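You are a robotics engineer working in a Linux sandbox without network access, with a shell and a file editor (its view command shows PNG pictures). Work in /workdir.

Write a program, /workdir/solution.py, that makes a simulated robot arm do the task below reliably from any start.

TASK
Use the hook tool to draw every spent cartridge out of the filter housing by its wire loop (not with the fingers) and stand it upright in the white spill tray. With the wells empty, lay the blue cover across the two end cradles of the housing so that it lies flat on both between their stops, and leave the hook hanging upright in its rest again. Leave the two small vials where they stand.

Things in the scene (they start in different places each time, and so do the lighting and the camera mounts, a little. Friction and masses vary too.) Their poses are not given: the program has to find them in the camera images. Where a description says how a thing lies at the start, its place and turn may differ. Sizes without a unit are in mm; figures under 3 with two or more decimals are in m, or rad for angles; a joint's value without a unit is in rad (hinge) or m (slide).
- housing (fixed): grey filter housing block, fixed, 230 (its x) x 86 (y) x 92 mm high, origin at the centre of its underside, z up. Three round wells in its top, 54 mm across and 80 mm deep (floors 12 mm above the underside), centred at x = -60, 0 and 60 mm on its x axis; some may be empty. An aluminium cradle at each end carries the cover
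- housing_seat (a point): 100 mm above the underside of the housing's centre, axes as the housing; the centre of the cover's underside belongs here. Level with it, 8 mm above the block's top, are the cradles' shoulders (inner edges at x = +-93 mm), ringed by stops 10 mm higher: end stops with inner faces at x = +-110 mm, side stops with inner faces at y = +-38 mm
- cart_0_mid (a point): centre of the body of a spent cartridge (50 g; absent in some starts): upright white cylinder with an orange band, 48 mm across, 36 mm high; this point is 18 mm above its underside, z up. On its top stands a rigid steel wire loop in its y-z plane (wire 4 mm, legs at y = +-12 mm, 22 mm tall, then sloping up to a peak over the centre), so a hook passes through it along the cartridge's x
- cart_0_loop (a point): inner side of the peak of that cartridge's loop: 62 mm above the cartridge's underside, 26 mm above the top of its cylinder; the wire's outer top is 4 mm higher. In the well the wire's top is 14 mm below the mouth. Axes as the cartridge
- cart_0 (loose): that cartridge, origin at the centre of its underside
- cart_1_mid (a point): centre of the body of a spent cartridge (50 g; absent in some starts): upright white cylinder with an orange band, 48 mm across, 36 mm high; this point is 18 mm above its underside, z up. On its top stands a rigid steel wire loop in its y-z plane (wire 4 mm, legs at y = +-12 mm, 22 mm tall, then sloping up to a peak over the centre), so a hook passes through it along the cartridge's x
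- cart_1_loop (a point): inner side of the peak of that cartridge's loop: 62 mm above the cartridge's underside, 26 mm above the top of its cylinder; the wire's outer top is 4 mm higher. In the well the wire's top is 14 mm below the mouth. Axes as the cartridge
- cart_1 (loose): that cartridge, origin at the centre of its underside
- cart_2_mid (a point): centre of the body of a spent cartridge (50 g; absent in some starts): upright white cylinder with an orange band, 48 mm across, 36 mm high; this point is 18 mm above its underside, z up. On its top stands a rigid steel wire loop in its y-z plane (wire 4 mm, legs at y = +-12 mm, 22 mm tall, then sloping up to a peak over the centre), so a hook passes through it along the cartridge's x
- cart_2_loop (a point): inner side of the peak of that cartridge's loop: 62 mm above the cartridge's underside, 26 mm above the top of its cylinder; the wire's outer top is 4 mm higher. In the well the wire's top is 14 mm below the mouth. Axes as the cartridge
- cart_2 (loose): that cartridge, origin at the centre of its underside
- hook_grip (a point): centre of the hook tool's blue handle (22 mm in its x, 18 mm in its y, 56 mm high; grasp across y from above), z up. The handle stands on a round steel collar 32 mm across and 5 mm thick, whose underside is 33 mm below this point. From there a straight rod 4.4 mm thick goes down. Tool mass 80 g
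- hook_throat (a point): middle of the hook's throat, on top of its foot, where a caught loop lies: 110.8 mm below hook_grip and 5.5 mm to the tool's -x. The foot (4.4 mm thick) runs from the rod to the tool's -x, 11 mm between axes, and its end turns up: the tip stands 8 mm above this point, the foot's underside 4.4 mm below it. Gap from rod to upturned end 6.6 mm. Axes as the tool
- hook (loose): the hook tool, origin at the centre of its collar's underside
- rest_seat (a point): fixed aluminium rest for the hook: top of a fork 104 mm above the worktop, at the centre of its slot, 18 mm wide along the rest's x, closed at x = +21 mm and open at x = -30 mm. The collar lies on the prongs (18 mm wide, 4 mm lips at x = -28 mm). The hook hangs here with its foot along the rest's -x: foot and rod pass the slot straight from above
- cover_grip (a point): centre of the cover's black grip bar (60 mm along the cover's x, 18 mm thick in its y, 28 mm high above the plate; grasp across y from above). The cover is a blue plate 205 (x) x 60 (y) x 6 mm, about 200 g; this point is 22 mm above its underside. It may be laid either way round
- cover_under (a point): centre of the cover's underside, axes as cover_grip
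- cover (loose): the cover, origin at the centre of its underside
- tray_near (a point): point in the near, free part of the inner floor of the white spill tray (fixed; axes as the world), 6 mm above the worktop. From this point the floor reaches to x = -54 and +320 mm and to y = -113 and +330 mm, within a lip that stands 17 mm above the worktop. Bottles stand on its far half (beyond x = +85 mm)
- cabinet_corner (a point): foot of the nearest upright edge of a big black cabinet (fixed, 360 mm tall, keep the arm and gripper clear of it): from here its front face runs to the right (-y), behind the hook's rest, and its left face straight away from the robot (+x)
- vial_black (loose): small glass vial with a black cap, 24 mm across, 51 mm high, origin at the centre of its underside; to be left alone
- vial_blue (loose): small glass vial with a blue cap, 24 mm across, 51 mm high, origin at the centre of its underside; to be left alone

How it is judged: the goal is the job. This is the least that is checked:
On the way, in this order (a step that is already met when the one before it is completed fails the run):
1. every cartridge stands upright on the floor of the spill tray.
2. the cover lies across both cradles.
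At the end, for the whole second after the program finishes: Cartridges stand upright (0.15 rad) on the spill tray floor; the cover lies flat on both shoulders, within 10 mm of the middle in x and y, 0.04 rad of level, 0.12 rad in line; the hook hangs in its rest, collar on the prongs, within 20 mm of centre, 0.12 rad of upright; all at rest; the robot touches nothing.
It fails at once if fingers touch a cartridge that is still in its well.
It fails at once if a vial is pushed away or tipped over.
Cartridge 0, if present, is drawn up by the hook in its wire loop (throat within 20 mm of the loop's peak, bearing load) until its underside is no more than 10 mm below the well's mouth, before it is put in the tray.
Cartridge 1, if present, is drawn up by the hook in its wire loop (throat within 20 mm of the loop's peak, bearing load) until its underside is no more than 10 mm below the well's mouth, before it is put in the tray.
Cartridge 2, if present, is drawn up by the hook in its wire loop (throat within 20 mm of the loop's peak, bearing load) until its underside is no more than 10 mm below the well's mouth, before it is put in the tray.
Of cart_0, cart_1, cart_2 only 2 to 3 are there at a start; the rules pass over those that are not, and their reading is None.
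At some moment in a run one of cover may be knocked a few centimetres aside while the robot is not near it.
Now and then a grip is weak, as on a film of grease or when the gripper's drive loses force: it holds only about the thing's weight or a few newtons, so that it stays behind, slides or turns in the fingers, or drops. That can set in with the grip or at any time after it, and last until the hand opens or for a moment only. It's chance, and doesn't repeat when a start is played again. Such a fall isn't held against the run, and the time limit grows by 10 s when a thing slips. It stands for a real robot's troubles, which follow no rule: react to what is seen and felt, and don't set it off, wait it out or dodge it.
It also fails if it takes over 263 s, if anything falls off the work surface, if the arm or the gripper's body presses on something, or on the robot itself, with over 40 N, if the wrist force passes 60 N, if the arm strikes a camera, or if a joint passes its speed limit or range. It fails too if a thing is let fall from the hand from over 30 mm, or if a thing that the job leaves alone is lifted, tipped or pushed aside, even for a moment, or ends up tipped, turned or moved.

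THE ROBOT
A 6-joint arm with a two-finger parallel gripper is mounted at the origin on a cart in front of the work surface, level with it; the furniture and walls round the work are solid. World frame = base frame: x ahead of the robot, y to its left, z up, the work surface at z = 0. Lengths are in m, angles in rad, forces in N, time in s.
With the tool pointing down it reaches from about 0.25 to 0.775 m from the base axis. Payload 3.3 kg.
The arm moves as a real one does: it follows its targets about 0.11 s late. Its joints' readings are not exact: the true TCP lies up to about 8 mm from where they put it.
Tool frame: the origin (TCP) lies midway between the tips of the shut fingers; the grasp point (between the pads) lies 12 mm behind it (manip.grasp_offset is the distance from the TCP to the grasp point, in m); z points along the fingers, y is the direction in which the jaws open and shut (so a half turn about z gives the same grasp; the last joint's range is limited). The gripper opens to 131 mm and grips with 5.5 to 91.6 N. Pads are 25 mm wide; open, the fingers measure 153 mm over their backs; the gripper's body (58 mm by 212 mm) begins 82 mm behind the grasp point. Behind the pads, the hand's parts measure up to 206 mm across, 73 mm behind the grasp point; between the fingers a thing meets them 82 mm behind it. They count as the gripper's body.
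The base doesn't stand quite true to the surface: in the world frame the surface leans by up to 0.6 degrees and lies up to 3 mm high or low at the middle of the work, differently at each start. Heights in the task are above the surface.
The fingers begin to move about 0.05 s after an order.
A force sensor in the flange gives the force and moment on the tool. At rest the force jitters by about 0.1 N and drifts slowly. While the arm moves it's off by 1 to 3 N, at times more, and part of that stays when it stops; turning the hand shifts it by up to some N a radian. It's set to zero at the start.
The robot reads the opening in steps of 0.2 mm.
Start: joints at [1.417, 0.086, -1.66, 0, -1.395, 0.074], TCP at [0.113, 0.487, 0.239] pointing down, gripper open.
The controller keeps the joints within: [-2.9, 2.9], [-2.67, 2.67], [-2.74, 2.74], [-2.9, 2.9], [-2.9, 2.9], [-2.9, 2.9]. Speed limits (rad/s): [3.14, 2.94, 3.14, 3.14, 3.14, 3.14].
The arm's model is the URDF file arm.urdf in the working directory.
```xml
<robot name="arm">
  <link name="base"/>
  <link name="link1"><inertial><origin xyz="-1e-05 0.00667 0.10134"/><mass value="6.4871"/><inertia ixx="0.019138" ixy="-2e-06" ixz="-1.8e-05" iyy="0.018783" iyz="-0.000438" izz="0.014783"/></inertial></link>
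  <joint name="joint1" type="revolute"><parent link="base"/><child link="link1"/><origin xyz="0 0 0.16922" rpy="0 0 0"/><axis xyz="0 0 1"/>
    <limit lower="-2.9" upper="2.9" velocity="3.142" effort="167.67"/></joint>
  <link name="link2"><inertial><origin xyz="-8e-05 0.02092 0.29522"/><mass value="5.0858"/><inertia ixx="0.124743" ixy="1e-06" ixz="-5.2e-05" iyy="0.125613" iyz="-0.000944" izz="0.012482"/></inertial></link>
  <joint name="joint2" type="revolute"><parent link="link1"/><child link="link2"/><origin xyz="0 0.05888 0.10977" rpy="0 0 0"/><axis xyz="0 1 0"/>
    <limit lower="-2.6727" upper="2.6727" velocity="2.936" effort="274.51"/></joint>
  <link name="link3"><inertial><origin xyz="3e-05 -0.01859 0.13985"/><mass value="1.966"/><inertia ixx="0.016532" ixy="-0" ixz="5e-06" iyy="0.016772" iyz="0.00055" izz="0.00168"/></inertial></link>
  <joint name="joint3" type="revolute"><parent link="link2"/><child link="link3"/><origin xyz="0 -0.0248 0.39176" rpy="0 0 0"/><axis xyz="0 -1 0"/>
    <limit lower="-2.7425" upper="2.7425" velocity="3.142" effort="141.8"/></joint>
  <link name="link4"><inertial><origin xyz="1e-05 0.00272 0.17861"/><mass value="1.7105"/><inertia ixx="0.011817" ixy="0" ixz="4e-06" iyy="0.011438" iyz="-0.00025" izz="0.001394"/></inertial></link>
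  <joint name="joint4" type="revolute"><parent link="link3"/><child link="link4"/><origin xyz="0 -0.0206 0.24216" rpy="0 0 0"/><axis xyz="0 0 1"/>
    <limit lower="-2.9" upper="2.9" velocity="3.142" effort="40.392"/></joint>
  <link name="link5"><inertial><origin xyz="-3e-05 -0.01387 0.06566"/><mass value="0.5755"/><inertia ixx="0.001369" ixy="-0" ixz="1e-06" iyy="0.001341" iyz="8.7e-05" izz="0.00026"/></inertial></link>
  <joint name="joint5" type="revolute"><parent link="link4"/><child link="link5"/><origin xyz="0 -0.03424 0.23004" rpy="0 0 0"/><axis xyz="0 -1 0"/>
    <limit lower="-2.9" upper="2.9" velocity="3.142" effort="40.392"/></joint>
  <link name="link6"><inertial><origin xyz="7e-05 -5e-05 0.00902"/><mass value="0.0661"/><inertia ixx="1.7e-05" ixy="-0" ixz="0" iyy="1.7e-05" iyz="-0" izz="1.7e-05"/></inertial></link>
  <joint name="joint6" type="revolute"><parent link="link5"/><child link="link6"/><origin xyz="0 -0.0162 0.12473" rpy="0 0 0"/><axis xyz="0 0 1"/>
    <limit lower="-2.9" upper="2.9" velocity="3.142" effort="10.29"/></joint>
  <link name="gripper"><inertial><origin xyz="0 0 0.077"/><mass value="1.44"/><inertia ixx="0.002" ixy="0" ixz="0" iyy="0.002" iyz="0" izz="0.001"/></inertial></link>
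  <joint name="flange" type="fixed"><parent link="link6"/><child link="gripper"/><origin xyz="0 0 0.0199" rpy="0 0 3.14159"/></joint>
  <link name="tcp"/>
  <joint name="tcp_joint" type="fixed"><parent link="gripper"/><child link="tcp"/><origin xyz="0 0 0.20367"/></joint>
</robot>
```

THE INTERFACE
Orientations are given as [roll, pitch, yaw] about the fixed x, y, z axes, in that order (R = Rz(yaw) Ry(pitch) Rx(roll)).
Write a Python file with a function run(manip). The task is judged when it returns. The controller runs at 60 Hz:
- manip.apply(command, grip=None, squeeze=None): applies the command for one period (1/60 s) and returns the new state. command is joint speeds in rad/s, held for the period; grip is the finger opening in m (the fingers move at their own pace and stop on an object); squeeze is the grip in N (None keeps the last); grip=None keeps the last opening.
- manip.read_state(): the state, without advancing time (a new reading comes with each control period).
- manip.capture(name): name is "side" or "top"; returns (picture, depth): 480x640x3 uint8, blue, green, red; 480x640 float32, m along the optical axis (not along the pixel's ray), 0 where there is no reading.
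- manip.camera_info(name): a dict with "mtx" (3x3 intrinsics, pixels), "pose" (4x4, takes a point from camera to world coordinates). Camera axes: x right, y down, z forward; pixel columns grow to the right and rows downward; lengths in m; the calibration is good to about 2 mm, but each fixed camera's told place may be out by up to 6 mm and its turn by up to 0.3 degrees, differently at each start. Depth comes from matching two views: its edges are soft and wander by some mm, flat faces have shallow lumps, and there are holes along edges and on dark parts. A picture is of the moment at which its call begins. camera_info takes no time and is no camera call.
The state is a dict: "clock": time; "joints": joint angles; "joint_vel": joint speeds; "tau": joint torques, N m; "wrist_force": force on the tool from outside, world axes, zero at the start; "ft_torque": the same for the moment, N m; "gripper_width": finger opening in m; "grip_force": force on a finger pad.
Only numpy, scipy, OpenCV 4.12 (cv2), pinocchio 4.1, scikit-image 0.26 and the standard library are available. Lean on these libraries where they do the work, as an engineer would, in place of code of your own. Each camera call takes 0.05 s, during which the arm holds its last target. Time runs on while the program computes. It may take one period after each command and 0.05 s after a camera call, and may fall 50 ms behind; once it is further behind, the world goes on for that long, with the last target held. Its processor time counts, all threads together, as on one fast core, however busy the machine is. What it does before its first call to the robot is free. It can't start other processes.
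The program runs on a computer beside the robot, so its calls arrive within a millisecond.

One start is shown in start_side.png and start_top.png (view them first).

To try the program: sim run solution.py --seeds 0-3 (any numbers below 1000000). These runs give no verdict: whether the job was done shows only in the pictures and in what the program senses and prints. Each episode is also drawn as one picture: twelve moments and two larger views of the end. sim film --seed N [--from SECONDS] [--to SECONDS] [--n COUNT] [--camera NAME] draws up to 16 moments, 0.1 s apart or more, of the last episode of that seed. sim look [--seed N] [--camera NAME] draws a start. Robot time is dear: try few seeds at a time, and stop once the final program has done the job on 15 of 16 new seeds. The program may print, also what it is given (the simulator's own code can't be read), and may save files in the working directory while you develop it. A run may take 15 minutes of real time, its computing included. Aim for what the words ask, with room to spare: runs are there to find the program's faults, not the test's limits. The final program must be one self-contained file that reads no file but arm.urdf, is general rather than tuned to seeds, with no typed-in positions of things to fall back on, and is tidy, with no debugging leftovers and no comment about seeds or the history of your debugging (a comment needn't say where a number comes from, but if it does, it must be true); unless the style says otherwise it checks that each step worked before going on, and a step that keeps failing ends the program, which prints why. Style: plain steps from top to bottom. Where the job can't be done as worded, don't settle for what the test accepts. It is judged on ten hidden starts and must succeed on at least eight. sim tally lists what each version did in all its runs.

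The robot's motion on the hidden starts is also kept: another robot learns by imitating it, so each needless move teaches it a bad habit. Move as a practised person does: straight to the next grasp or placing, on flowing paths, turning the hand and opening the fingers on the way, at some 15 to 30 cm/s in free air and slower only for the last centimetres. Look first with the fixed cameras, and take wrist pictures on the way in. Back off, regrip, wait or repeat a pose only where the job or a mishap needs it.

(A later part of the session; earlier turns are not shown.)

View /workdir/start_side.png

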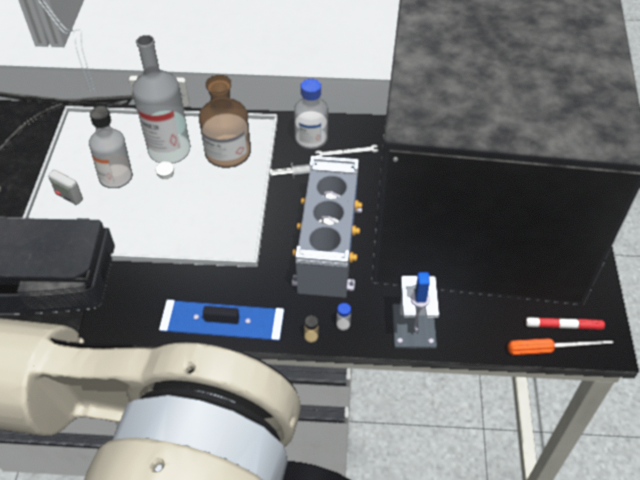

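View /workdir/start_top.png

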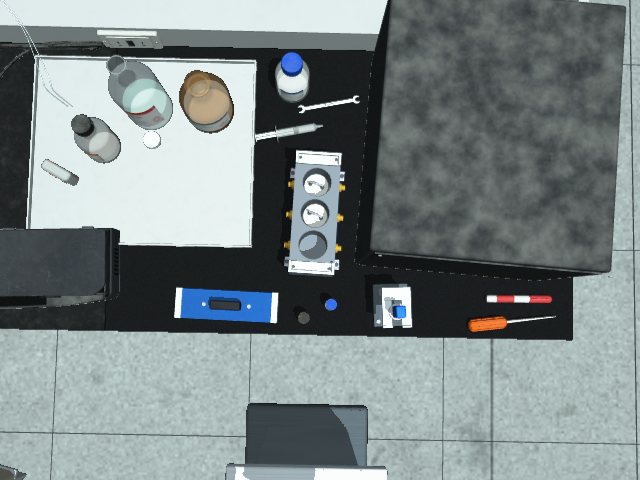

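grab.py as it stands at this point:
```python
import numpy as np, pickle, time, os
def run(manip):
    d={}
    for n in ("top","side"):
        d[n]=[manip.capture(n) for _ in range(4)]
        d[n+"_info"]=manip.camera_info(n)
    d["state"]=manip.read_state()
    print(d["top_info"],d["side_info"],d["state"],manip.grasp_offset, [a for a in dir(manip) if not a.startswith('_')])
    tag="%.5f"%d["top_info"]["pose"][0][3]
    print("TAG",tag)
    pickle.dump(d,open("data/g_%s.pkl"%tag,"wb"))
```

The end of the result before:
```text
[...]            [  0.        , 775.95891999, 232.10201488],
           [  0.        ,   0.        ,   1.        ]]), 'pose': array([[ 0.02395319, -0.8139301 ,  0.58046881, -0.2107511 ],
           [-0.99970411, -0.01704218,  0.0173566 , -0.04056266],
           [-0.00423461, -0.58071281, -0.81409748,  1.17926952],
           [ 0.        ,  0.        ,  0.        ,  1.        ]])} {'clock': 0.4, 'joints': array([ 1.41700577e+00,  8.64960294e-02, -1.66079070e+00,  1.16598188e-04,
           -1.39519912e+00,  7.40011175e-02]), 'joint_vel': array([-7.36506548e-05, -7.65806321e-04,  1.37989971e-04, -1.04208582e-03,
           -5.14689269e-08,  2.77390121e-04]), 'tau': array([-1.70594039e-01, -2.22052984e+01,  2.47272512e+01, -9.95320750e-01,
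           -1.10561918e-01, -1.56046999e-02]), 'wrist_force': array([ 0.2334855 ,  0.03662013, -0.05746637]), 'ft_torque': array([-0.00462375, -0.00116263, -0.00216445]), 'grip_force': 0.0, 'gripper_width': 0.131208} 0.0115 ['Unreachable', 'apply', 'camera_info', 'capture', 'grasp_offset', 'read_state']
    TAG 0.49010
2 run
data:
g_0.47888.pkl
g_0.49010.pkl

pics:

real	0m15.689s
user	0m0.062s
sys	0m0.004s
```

```bash
cd /workdir; mv data/g_0.47888.pkl data/s0.pkl; mv data/g_0.49010.pkl data/s1.pkl; sed -i '/print(d\["top_info"\]/d' grab.py; sim run grab.py --seeds 2-11 > o.txt; python3 - <<'E'
import re,os
t=open('o.txt').read()
for s,g in re.findall(r'seed (\d+):.*?TAG (\S+)',t,re.S): os.rename(f'data/g_{g}.pkl',f'data/s{s}.pkl')
E
cat > v.py <<'E'
import pickle,numpy as np,cv2
D=[pickle.load(open(f'data/s{i}.pkl','rb')) for i in range(12)]
for n in('top','side'):
    ims=[d[n][0][0][:400] for d in D]
    cv2.imwrite(f'all_{n}.png',np.vstack([np.hstack(ims[i:i+3]) for i in range(0,12,3)]))
E
python3 v.py
```

View /workdir/all_top.png

View /workdir/all_side.png

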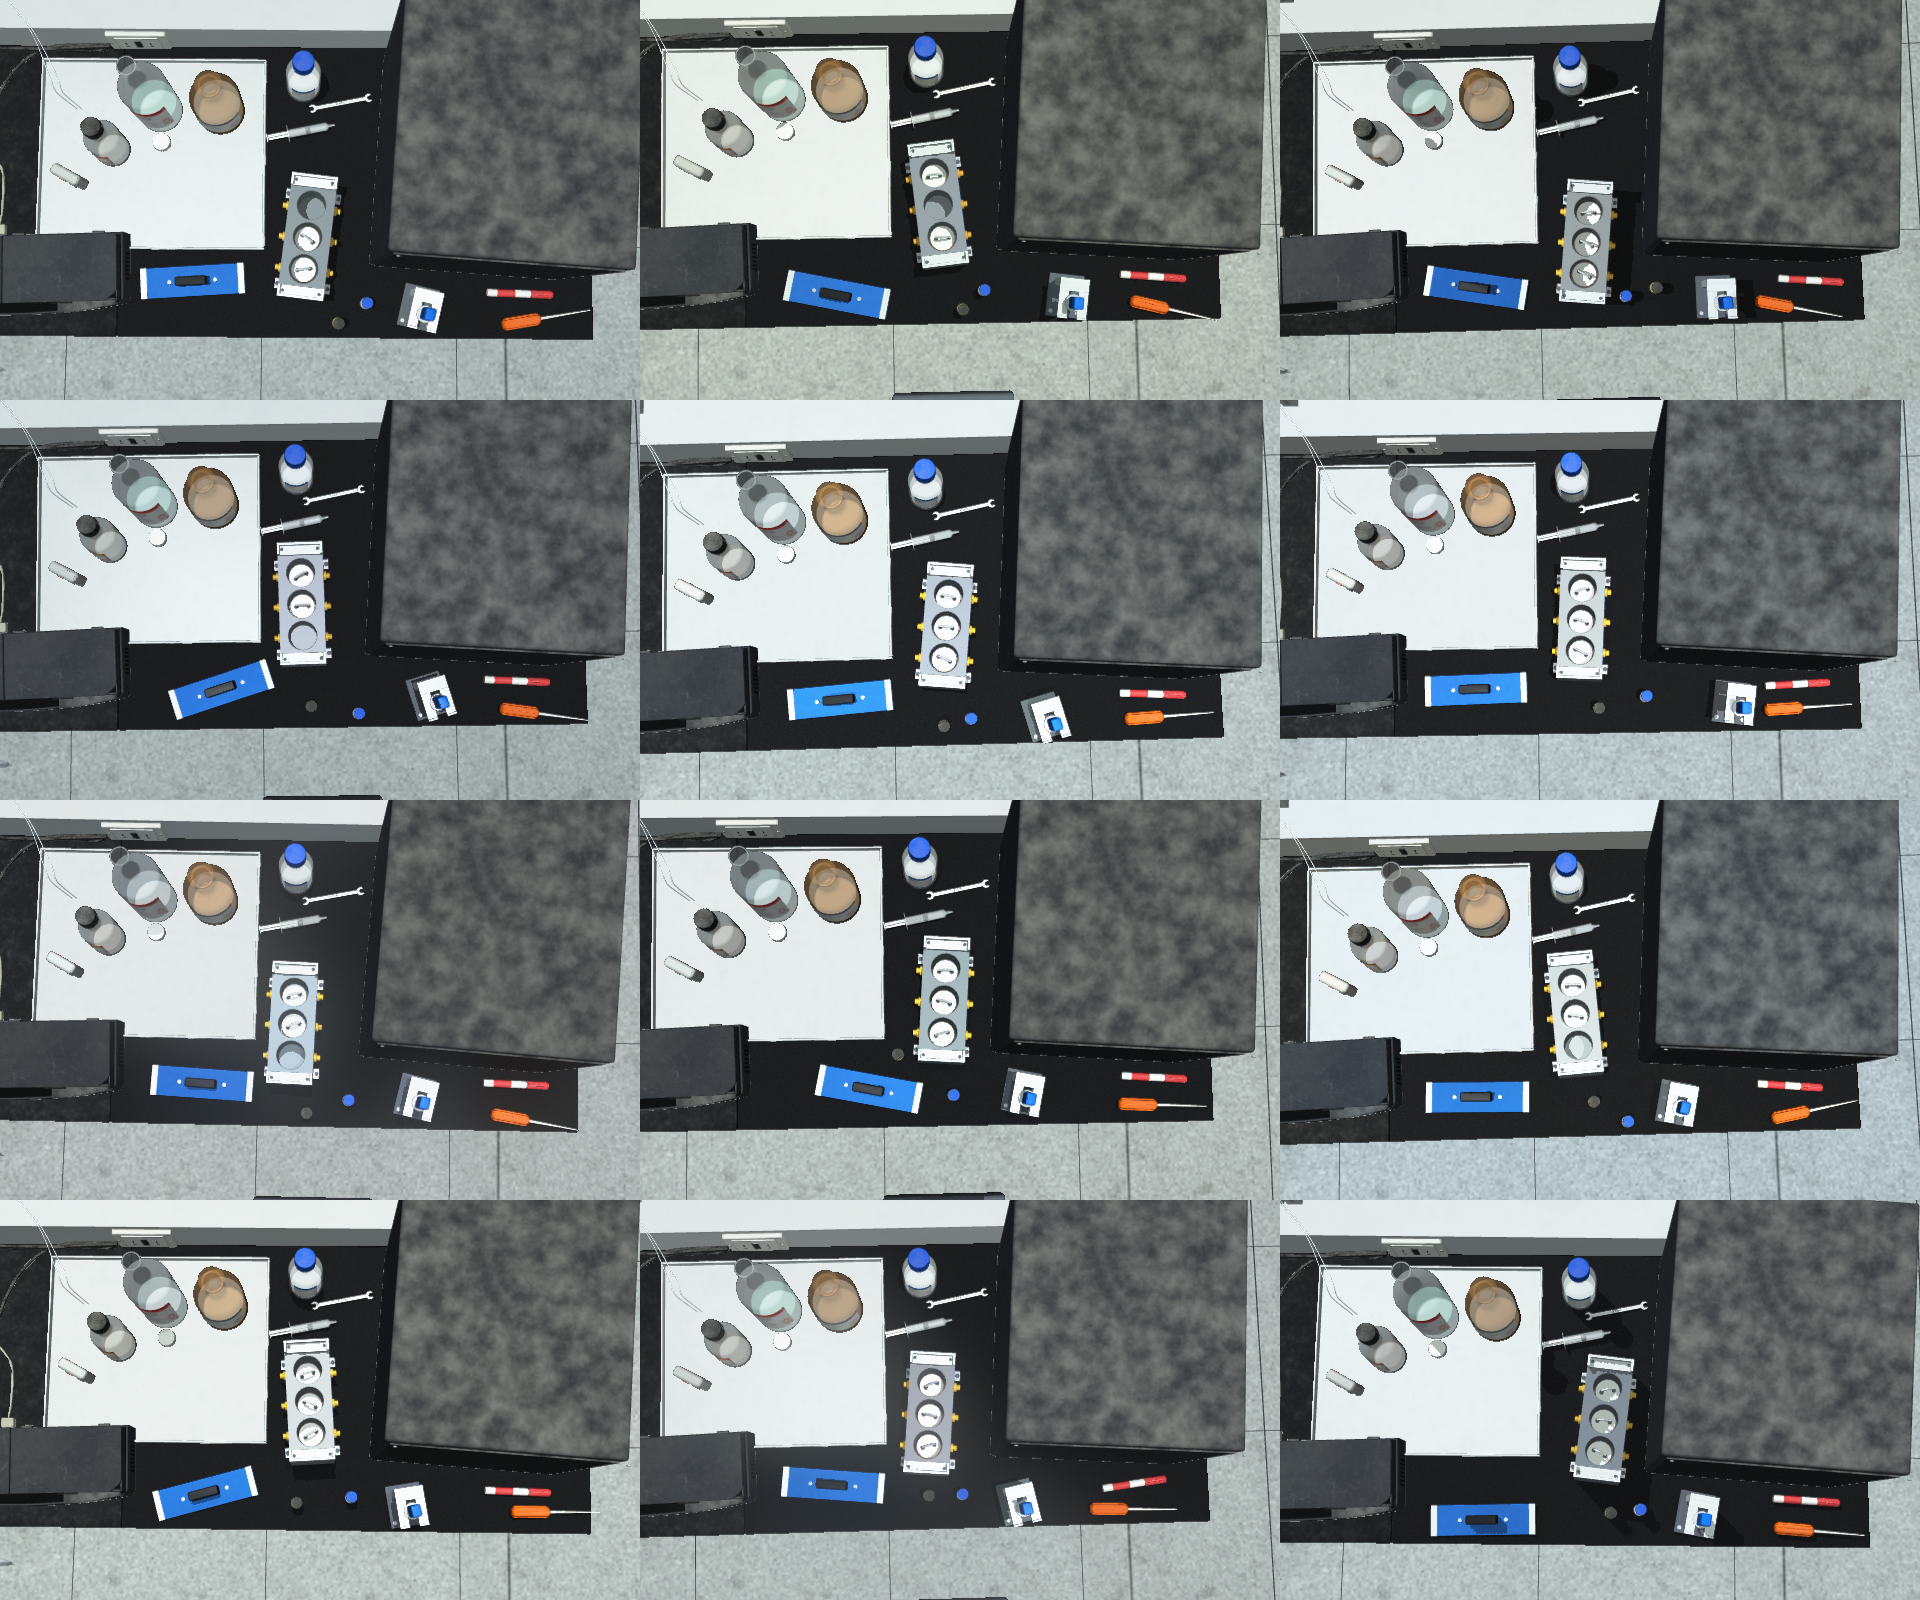

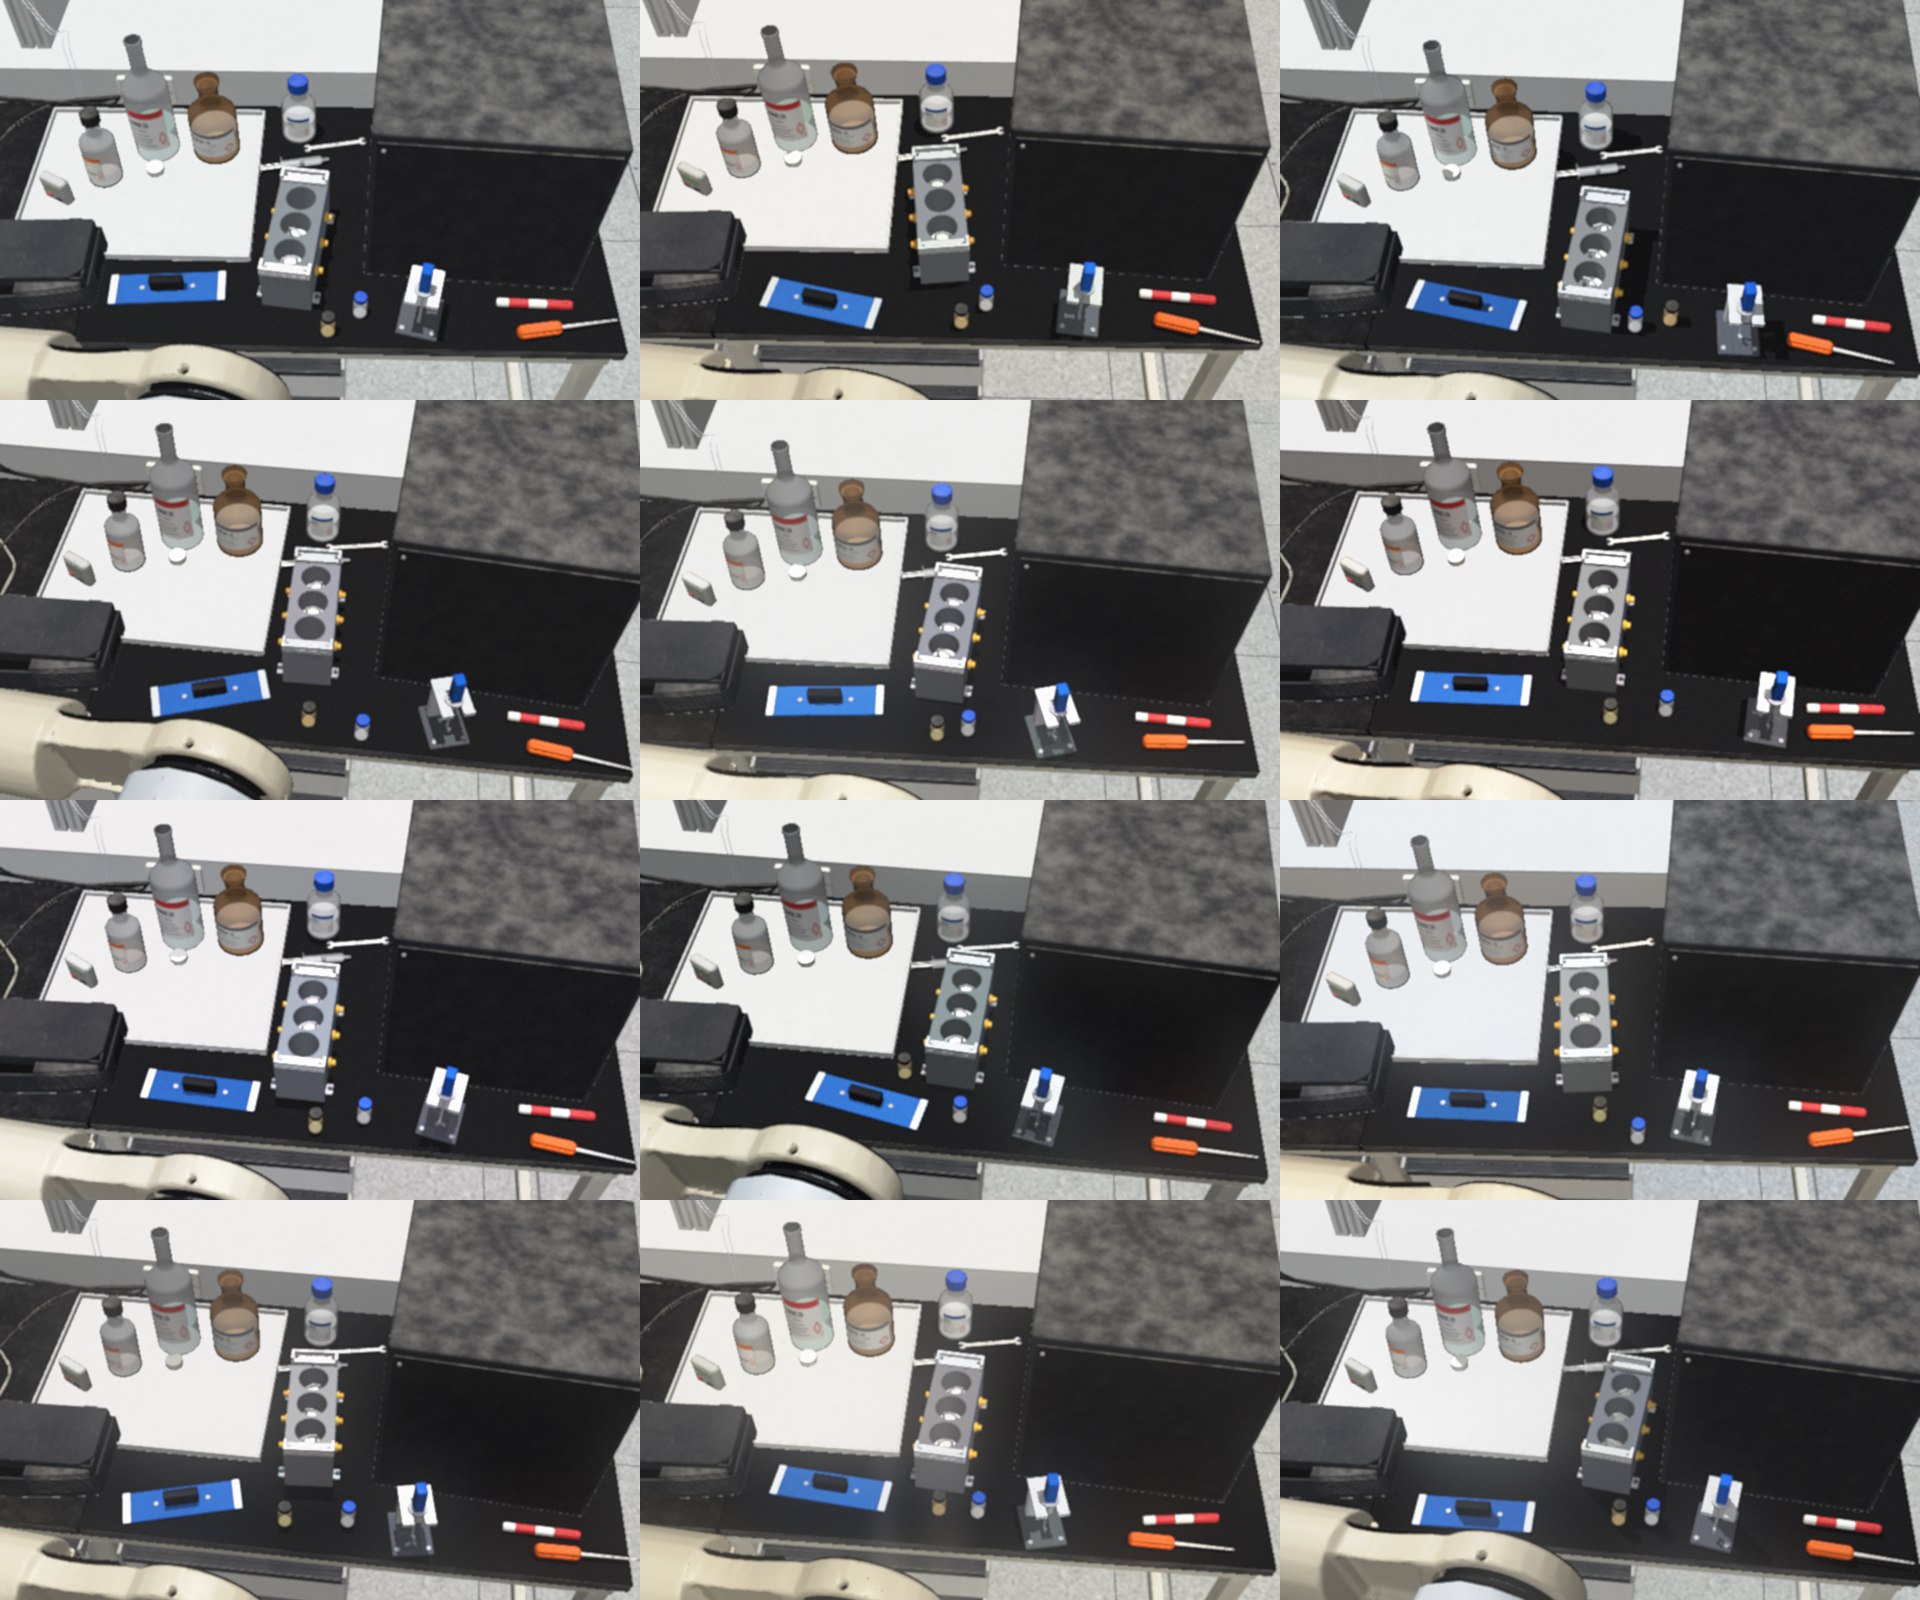

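```bash
cd /workdir; cat > v2.py <<'E'
import pickle,numpy as np,cv2
D=[pickle.load(open(f'data/s{i}.pkl','rb')) for i in range(12)]
def cloud(dep,info):
    K,T=info['mtx'],info['pose']; v,u=np.mgrid[:480,:640]
    P=np.stack([(u-K[0,2])/K[0,0]*dep,(v-K[1,2])/K[1,1]*dep,dep],-1)@T[:3,:3].T+T[:3,3]
    P[dep==0]=np.nan; return P
rows=[];rows2=[]
for d in D:
    P=cloud(d['top'][0][1],d['top_info'])
    m=(P[...,2]>.08)&(P[...,2]<.115)&(abs(P[...,1])<.12)&(P[...,0]>.4)&(P[...,0]<.8)
    v,u=np.nonzero(m); cu,cv=int(np.median(u)),int(np.median(v))
    print(np.nanmedian(P[m],0), np.std(d['top'][0][0].astype(float)-d['top'][1][0]), np.median(abs(d['top'][0][1]-d['top'][1][1])[m]))
    im=np.mean([c[0] for c in d['top']],0).astype(np.uint8)
    s=np.s_[cv-72:cv+72,cu-36:cu+36]
    rows.append(cv2.resize(im[s],None,fx=4.5,fy=4.5,interpolation=cv2.INTER_CUBIC))
    z=cv2.applyColorMap(np.clip(np.nan_to_num(P[...,2])/.12*255,0,255).astype(np.uint8),cv2.COLORMAP_TURBO); z[np.isnan(P[...,2])]=0
    rows2.append(cv2.resize(z[s],None,fx=4.5,fy=4.5,interpolation=cv2.INTER_NEAREST))
cv2.imwrite('a.png',np.vstack([np.hstack(rows[:6]),np.hstack(rows[6:])]))
cv2.imwrite('b.png',np.vstack([np.hstack(rows2[:6])]))
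d=D[0];o=[]
for n in ('top','side'):
    P=cloud(d[n][0][1],d[n+'_info'])
    z=cv2.applyColorMap(np.clip((np.nan_to_num(P[...,2])+.02)/.2*255,0,255).astype(np.uint8),cv2.COLORMAP_TURBO); z[np.isnan(P[...,2])]=0
    o.append(z)
cv2.imwrite('c.png',cv2.resize(np.hstack(o),None,fx=1.5,fy=1.5,interpolation=0))
E
python3 v2.py
```

View /workdir/a.png

View /workdir/b.png

View /workdir/c.png

```text
[0.61340694 0.03072916 0.10030184] 0.7853654231631301 0.0041932464
[0.62485345 0.02778716 0.088346  ] 0.7891432459368537 0.0044869184
[0.58590333 0.01985366 0.09725   ] 0.8117223278754544 0.004515648
[0.66510508 0.02842853 0.09177245] 0.7947961700231878 0.0039228797
[0.63852648 0.00468174 0.08561249] 0.7569053350301893 0.0037562847
[0.61767868 0.02117779 0.0931174 ] 0.7725454888608062 0.003937423
[0.62469258 0.03835634 0.09146068] 0.7220034181589536 0.0038676262
[0.65337479 0.00221864 0.09594578] 0.7942500809304816 0.0045007467
[0.6458286  0.02902144 0.09054765] 0.7647997104264068 0.004047394
[0.66221348 0.03215281 0.09413031] 0.7766976743519642 0.0044721365
[0.6389847  0.02506404 0.08988187] 0.7293806749747985 0.003878355
[ 0.63985435 -0.01310171  0.09073356] 0.8081520339703919 0.003911972
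```

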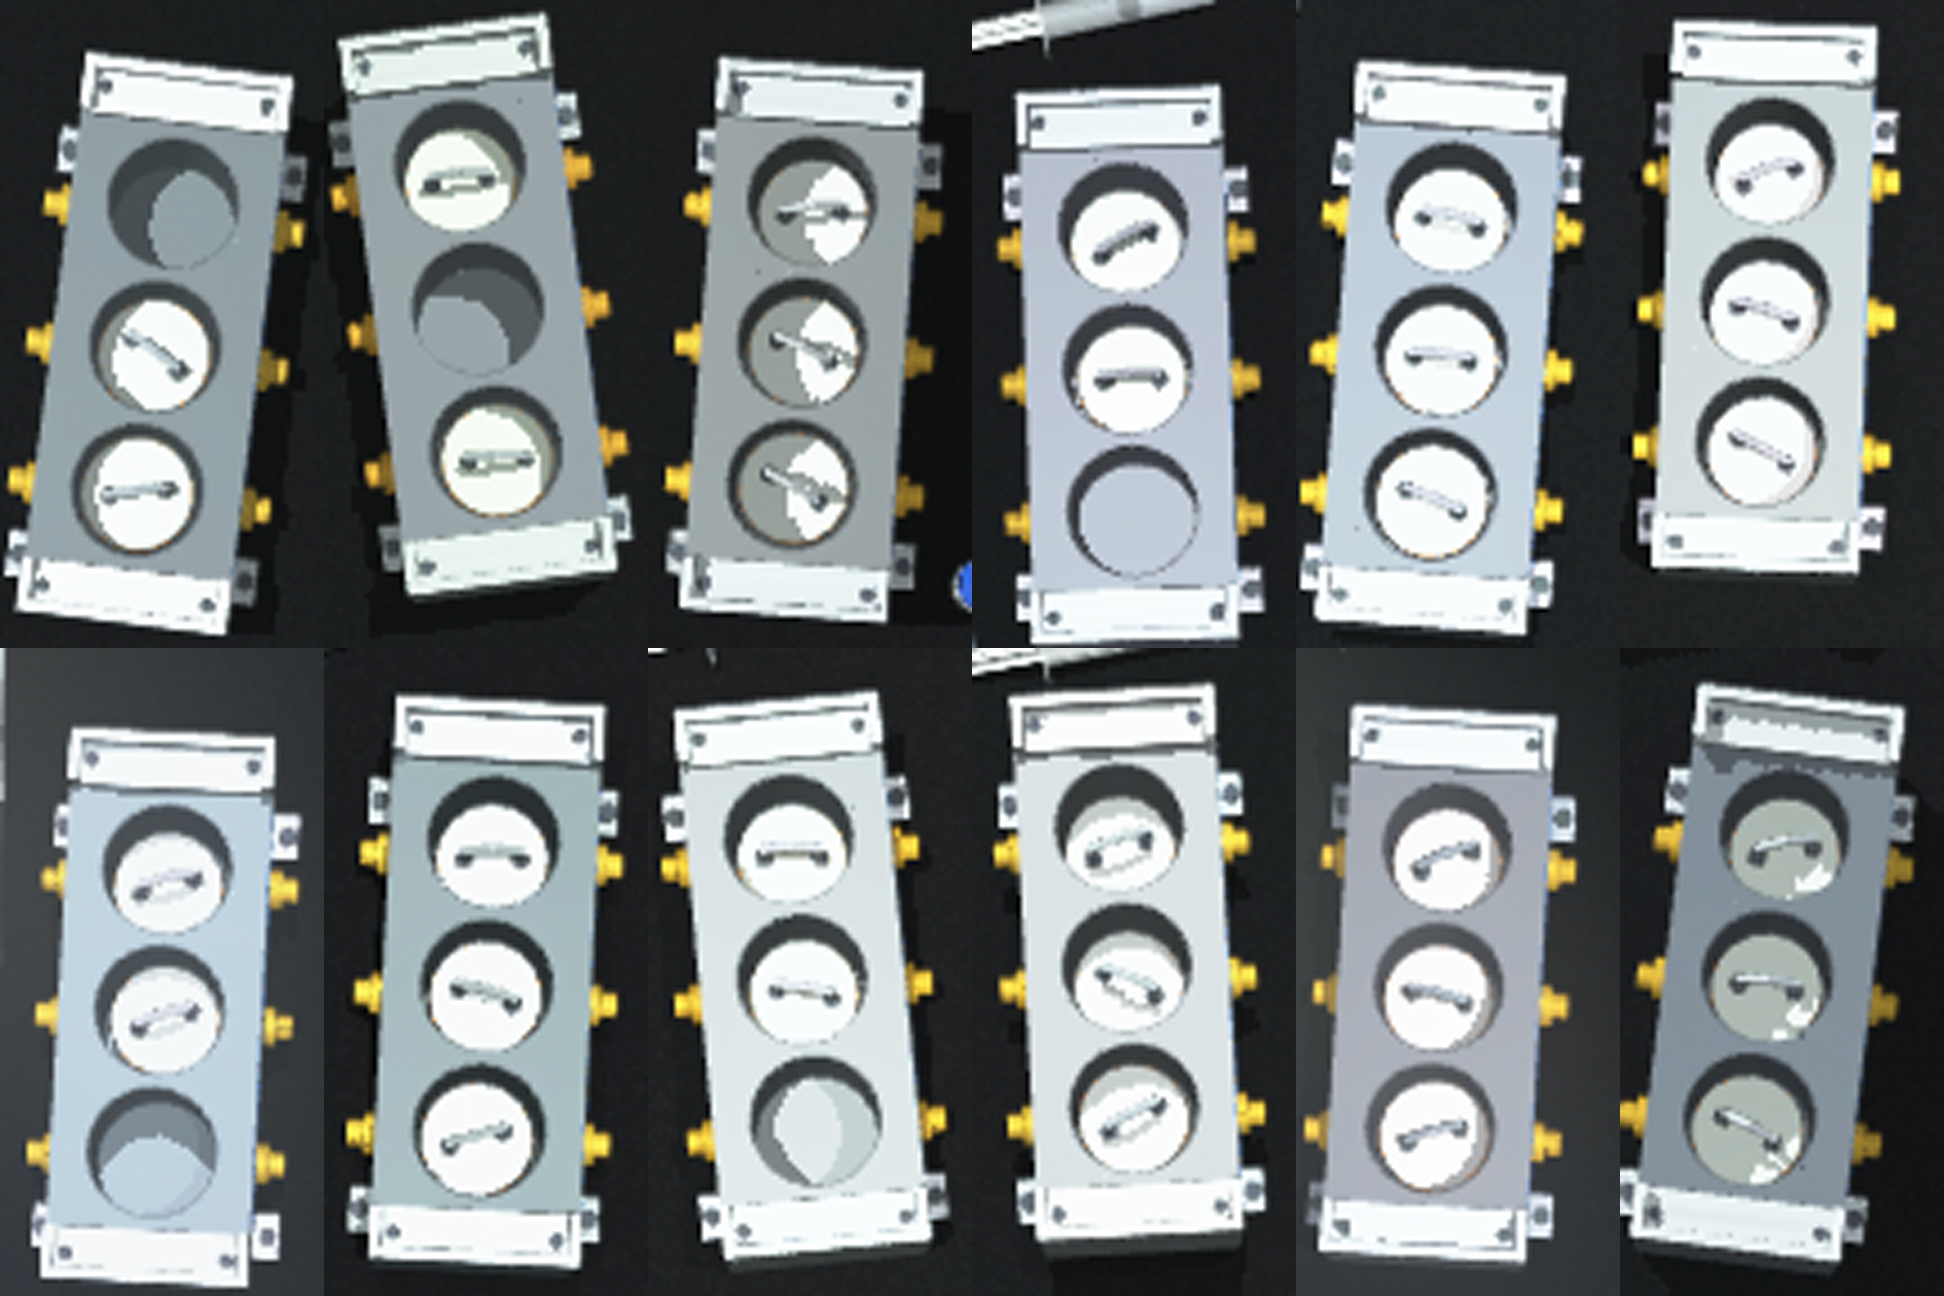

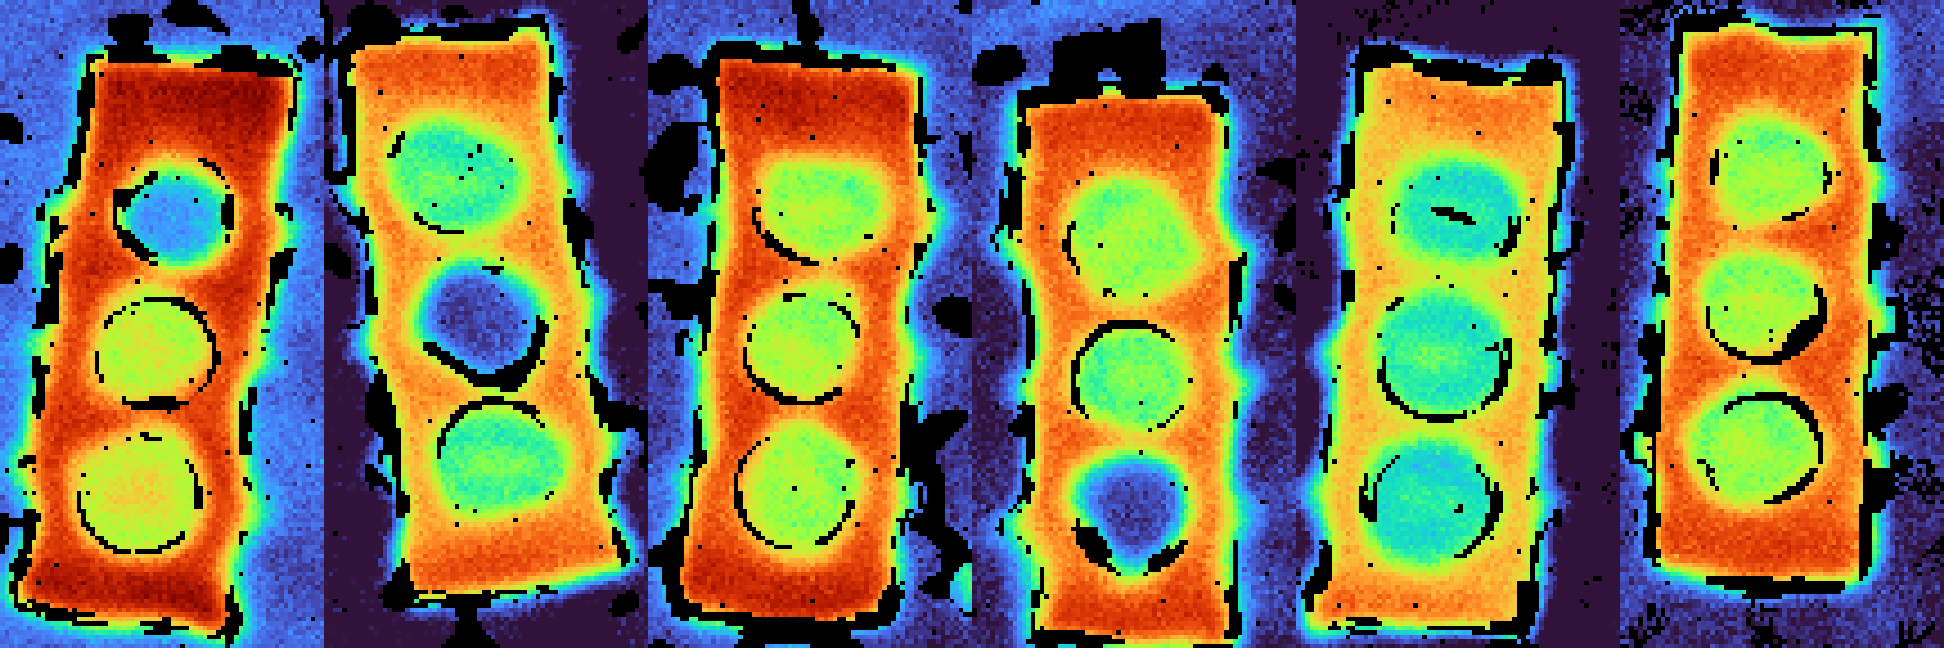

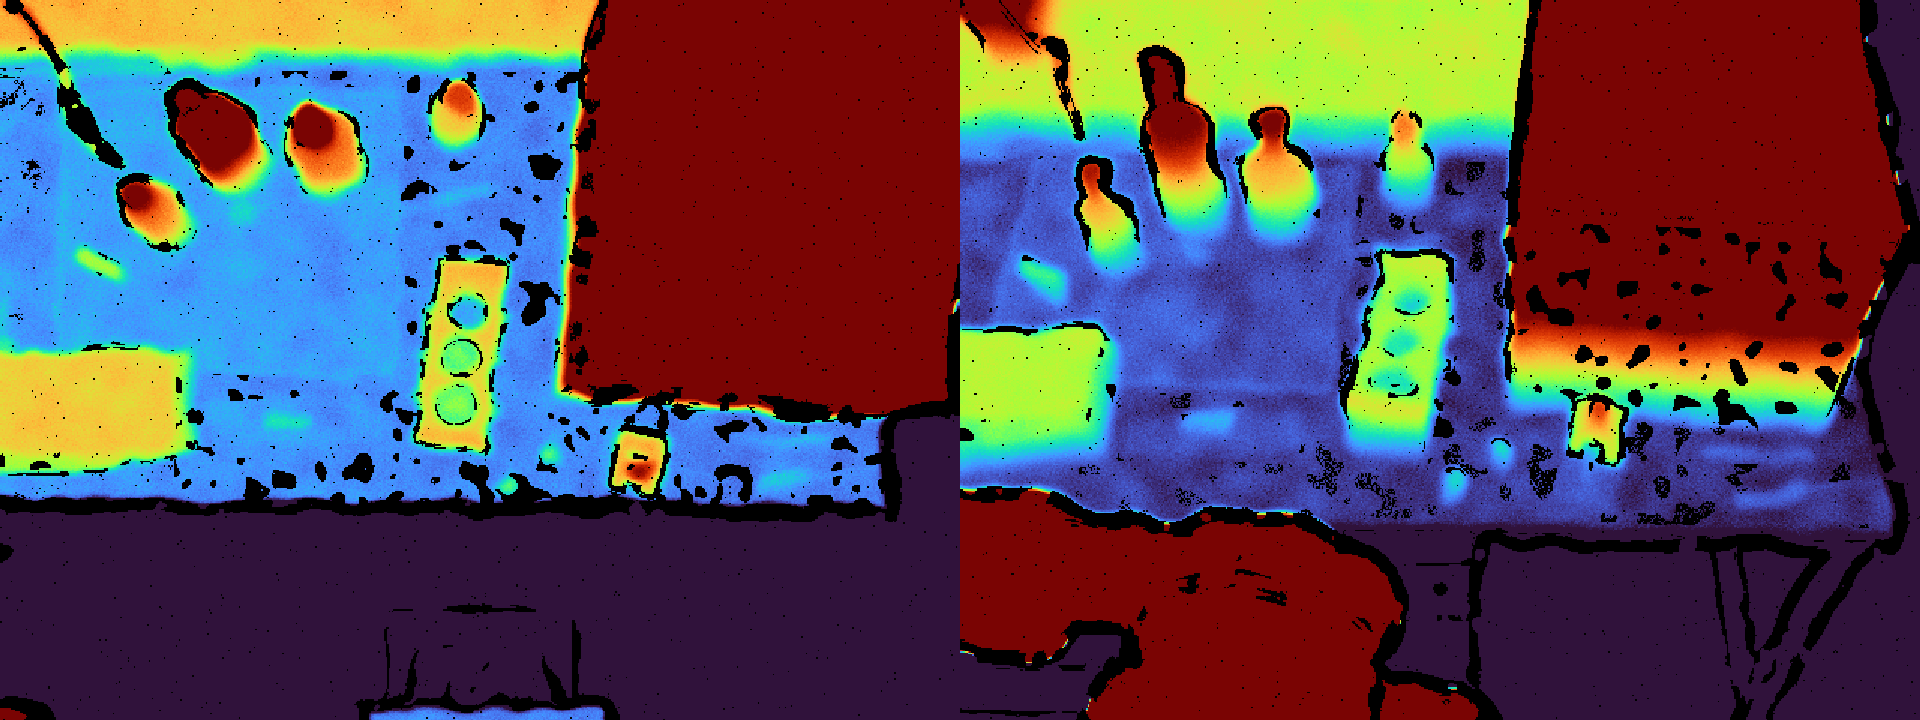

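```bash
cd /workdir; cat > common.py <<'E'
import pickle,numpy as np,cv2
np.set_printoptions(precision=4,suppress=True,linewidth=160)
def load(n=12): return [pickle.load(open(f'data/s{i}.pkl','rb')) for i in range(n)]
def cloud(dep,info):
    K,T=info['mtx'],info['pose']; v,u=np.mgrid[:480,:640]
    P=np.stack([(u-K[0,2])/K[0,0]*dep,(v-K[1,2])/K[1,1]*dep,dep],-1)@T[:3,:3].T+T[:3,3]
    P[dep==0]=np.nan; return P
def proj(p,info):
    K,T=info['mtx'],info['pose']; c=(np.asarray(p)-T[:3,3])@T[:3,:3]; return (c@K.T)[...,:2]/c[...,2:]
E
cat > v3.py <<'E'
from common import *
D=load();A=[];B=[]
for d in D:
    P=cloud(d['top'][0][1],d['top_info'])
    m=(P[...,2]>.13)&(P[...,2]<.2)&(P[...,1]<-.05)&(P[...,0]>.3)&(P[...,0]<.5)
    c=np.median(P[m],0)
    m=(P[...,2]>.33)&(P[...,2]<.39)&(P[...,1]<0)&(P[...,0]>.4); C=P[m]
    print(c,'cab',np.percentile(C[C[:,1]>-.2,0],.5),np.percentile(C[C[:,1]<-.35,0],.5),np.percentile(C[C[:,0]<.62,1],99.5),np.percentile(C[C[:,0]>.8,1],99.5),np.median(C[:,2]), d['top_info']['pose'][:3,3],d['side_info']['pose'][:3,3])
    for n,L,s in(('top',A,(36,36)),('side',B,(30,80))):
        im=np.mean([x[0] for x in d[n]],0).astype(np.uint8)
        cu,cv=proj(c,d[n+'_info']).astype(int)
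        L.append(cv2.resize(im[cv-s[0]:cv+s[1],cu-40:cu+24],None,fx=5,fy=5,interpolation=cv2.INTER_CUBIC))
cv2.imwrite('a.png',np.vstack([np.hstack(A[:6]),np.hstack(A[6:]),np.hstack(B[:6])]))
E
python3 v3.py; sim look --seed 0 --camera foo; sim look --seed 0
```

View /workdir/a.png

```text
[ 0.4634 -0.1784  0.1527] cab 0.5514833469967508 0.5347513163028966 -0.09229202171329251 -0.10980560541586558 0.37001144355279303 [0.4789 0.0164 1.4183] [-0.2379 -0.0526  1.1521]
[ 0.4495 -0.2096  0.1473] cab 0.5476658258766174 0.5323394548468885 -0.08575767783407917 -0.10252105421472722 0.3545226111073654 [0.4901 0.0143 1.4116] [-0.2108 -0.0406  1.1793]
[ 0.4575 -0.2234  0.1519] cab 0.5504393445616693 0.5373993782428564 -0.09229622262888139 -0.10929804339657001 0.3659389256252059 [ 0.4622 -0.0039  1.4391] [-0.2175 -0.0544  1.1655]
[ 0.4621 -0.2175  0.1516] cab 0.5444363800243032 0.5315826417578552 -0.09436865112998033 -0.1103644316285946 0.36374615523613385 [0.4657 0.0015 1.4314] [-0.25   -0.0521  1.154 ]
[ 0.4476 -0.1774  0.1423] cab 0.5481514804302918 0.5298293486604928 -0.08879923140413232 -0.10891600969533513 0.35183767909080654 [0.4889 0.0143 1.4111] [-0.2246 -0.0379  1.1812]
[ 0.4532 -0.2619  0.1465] cab 0.5489414946333193 0.5292041530931708 -0.09405083585720135 -0.11197698898966509 0.35842431456342294 [ 0.4553 -0.0004  1.4368] [-0.2093 -0.0614  1.1574]
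[ 0.4654 -0.2021  0.1527] cab 0.5502490188346875 0.5354777400307436 -0.09163856216263763 -0.10920413760044625 0.36219671543386267 [ 0.4731 -0.0093  1.4417] [-0.2268 -0.0533  1.1819]
[ 0.4664 -0.1448  0.1499] cab 0.5466143486542256 0.5358516265693204 -0.09174621167653092 -0.11157889986273198 0.36381094046392337 [0.4731 0.0111 1.4088] [-0.2416 -0.0745  1.1409]
[ 0.4563 -0.1577  0.1485] cab 0.5463180718519655 0.5322804781063881 -0.09276633336698474 -0.11071387774993 0.3609197457736255 [0.4589 0.0196 1.4296] [-0.2055 -0.0371  1.1691]
[ 0.456  -0.1559  0.1503] cab 0.557264261829376 0.5408115361034647 -0.0860512815549238 -0.10369902290872489 0.3645844901913262 [0.4623 0.0123 1.4349] [-0.2115 -0.0618  1.1614]
[ 0.4476 -0.1355  0.145 ] cab 0.5506938132918905 0.5366742690716234 -0.09087529371350052 -0.11265503269255019 0.35458707349911855 [0.4774 0.0028 1.4436] [-0.2156 -0.0303  1.1563]
[ 0.4539 -0.1829  0.1485] cab 0.5374647266894903 0.5236059680867702 -0.0888902559423059 -0.10904249974185135 0.360267892528088 [0.4505 0.0151 1.4058] [-0.2373 -0.0451  1.149 ]
picture: /workdir/pics/look_2.png
refused: cameras: side, top
```

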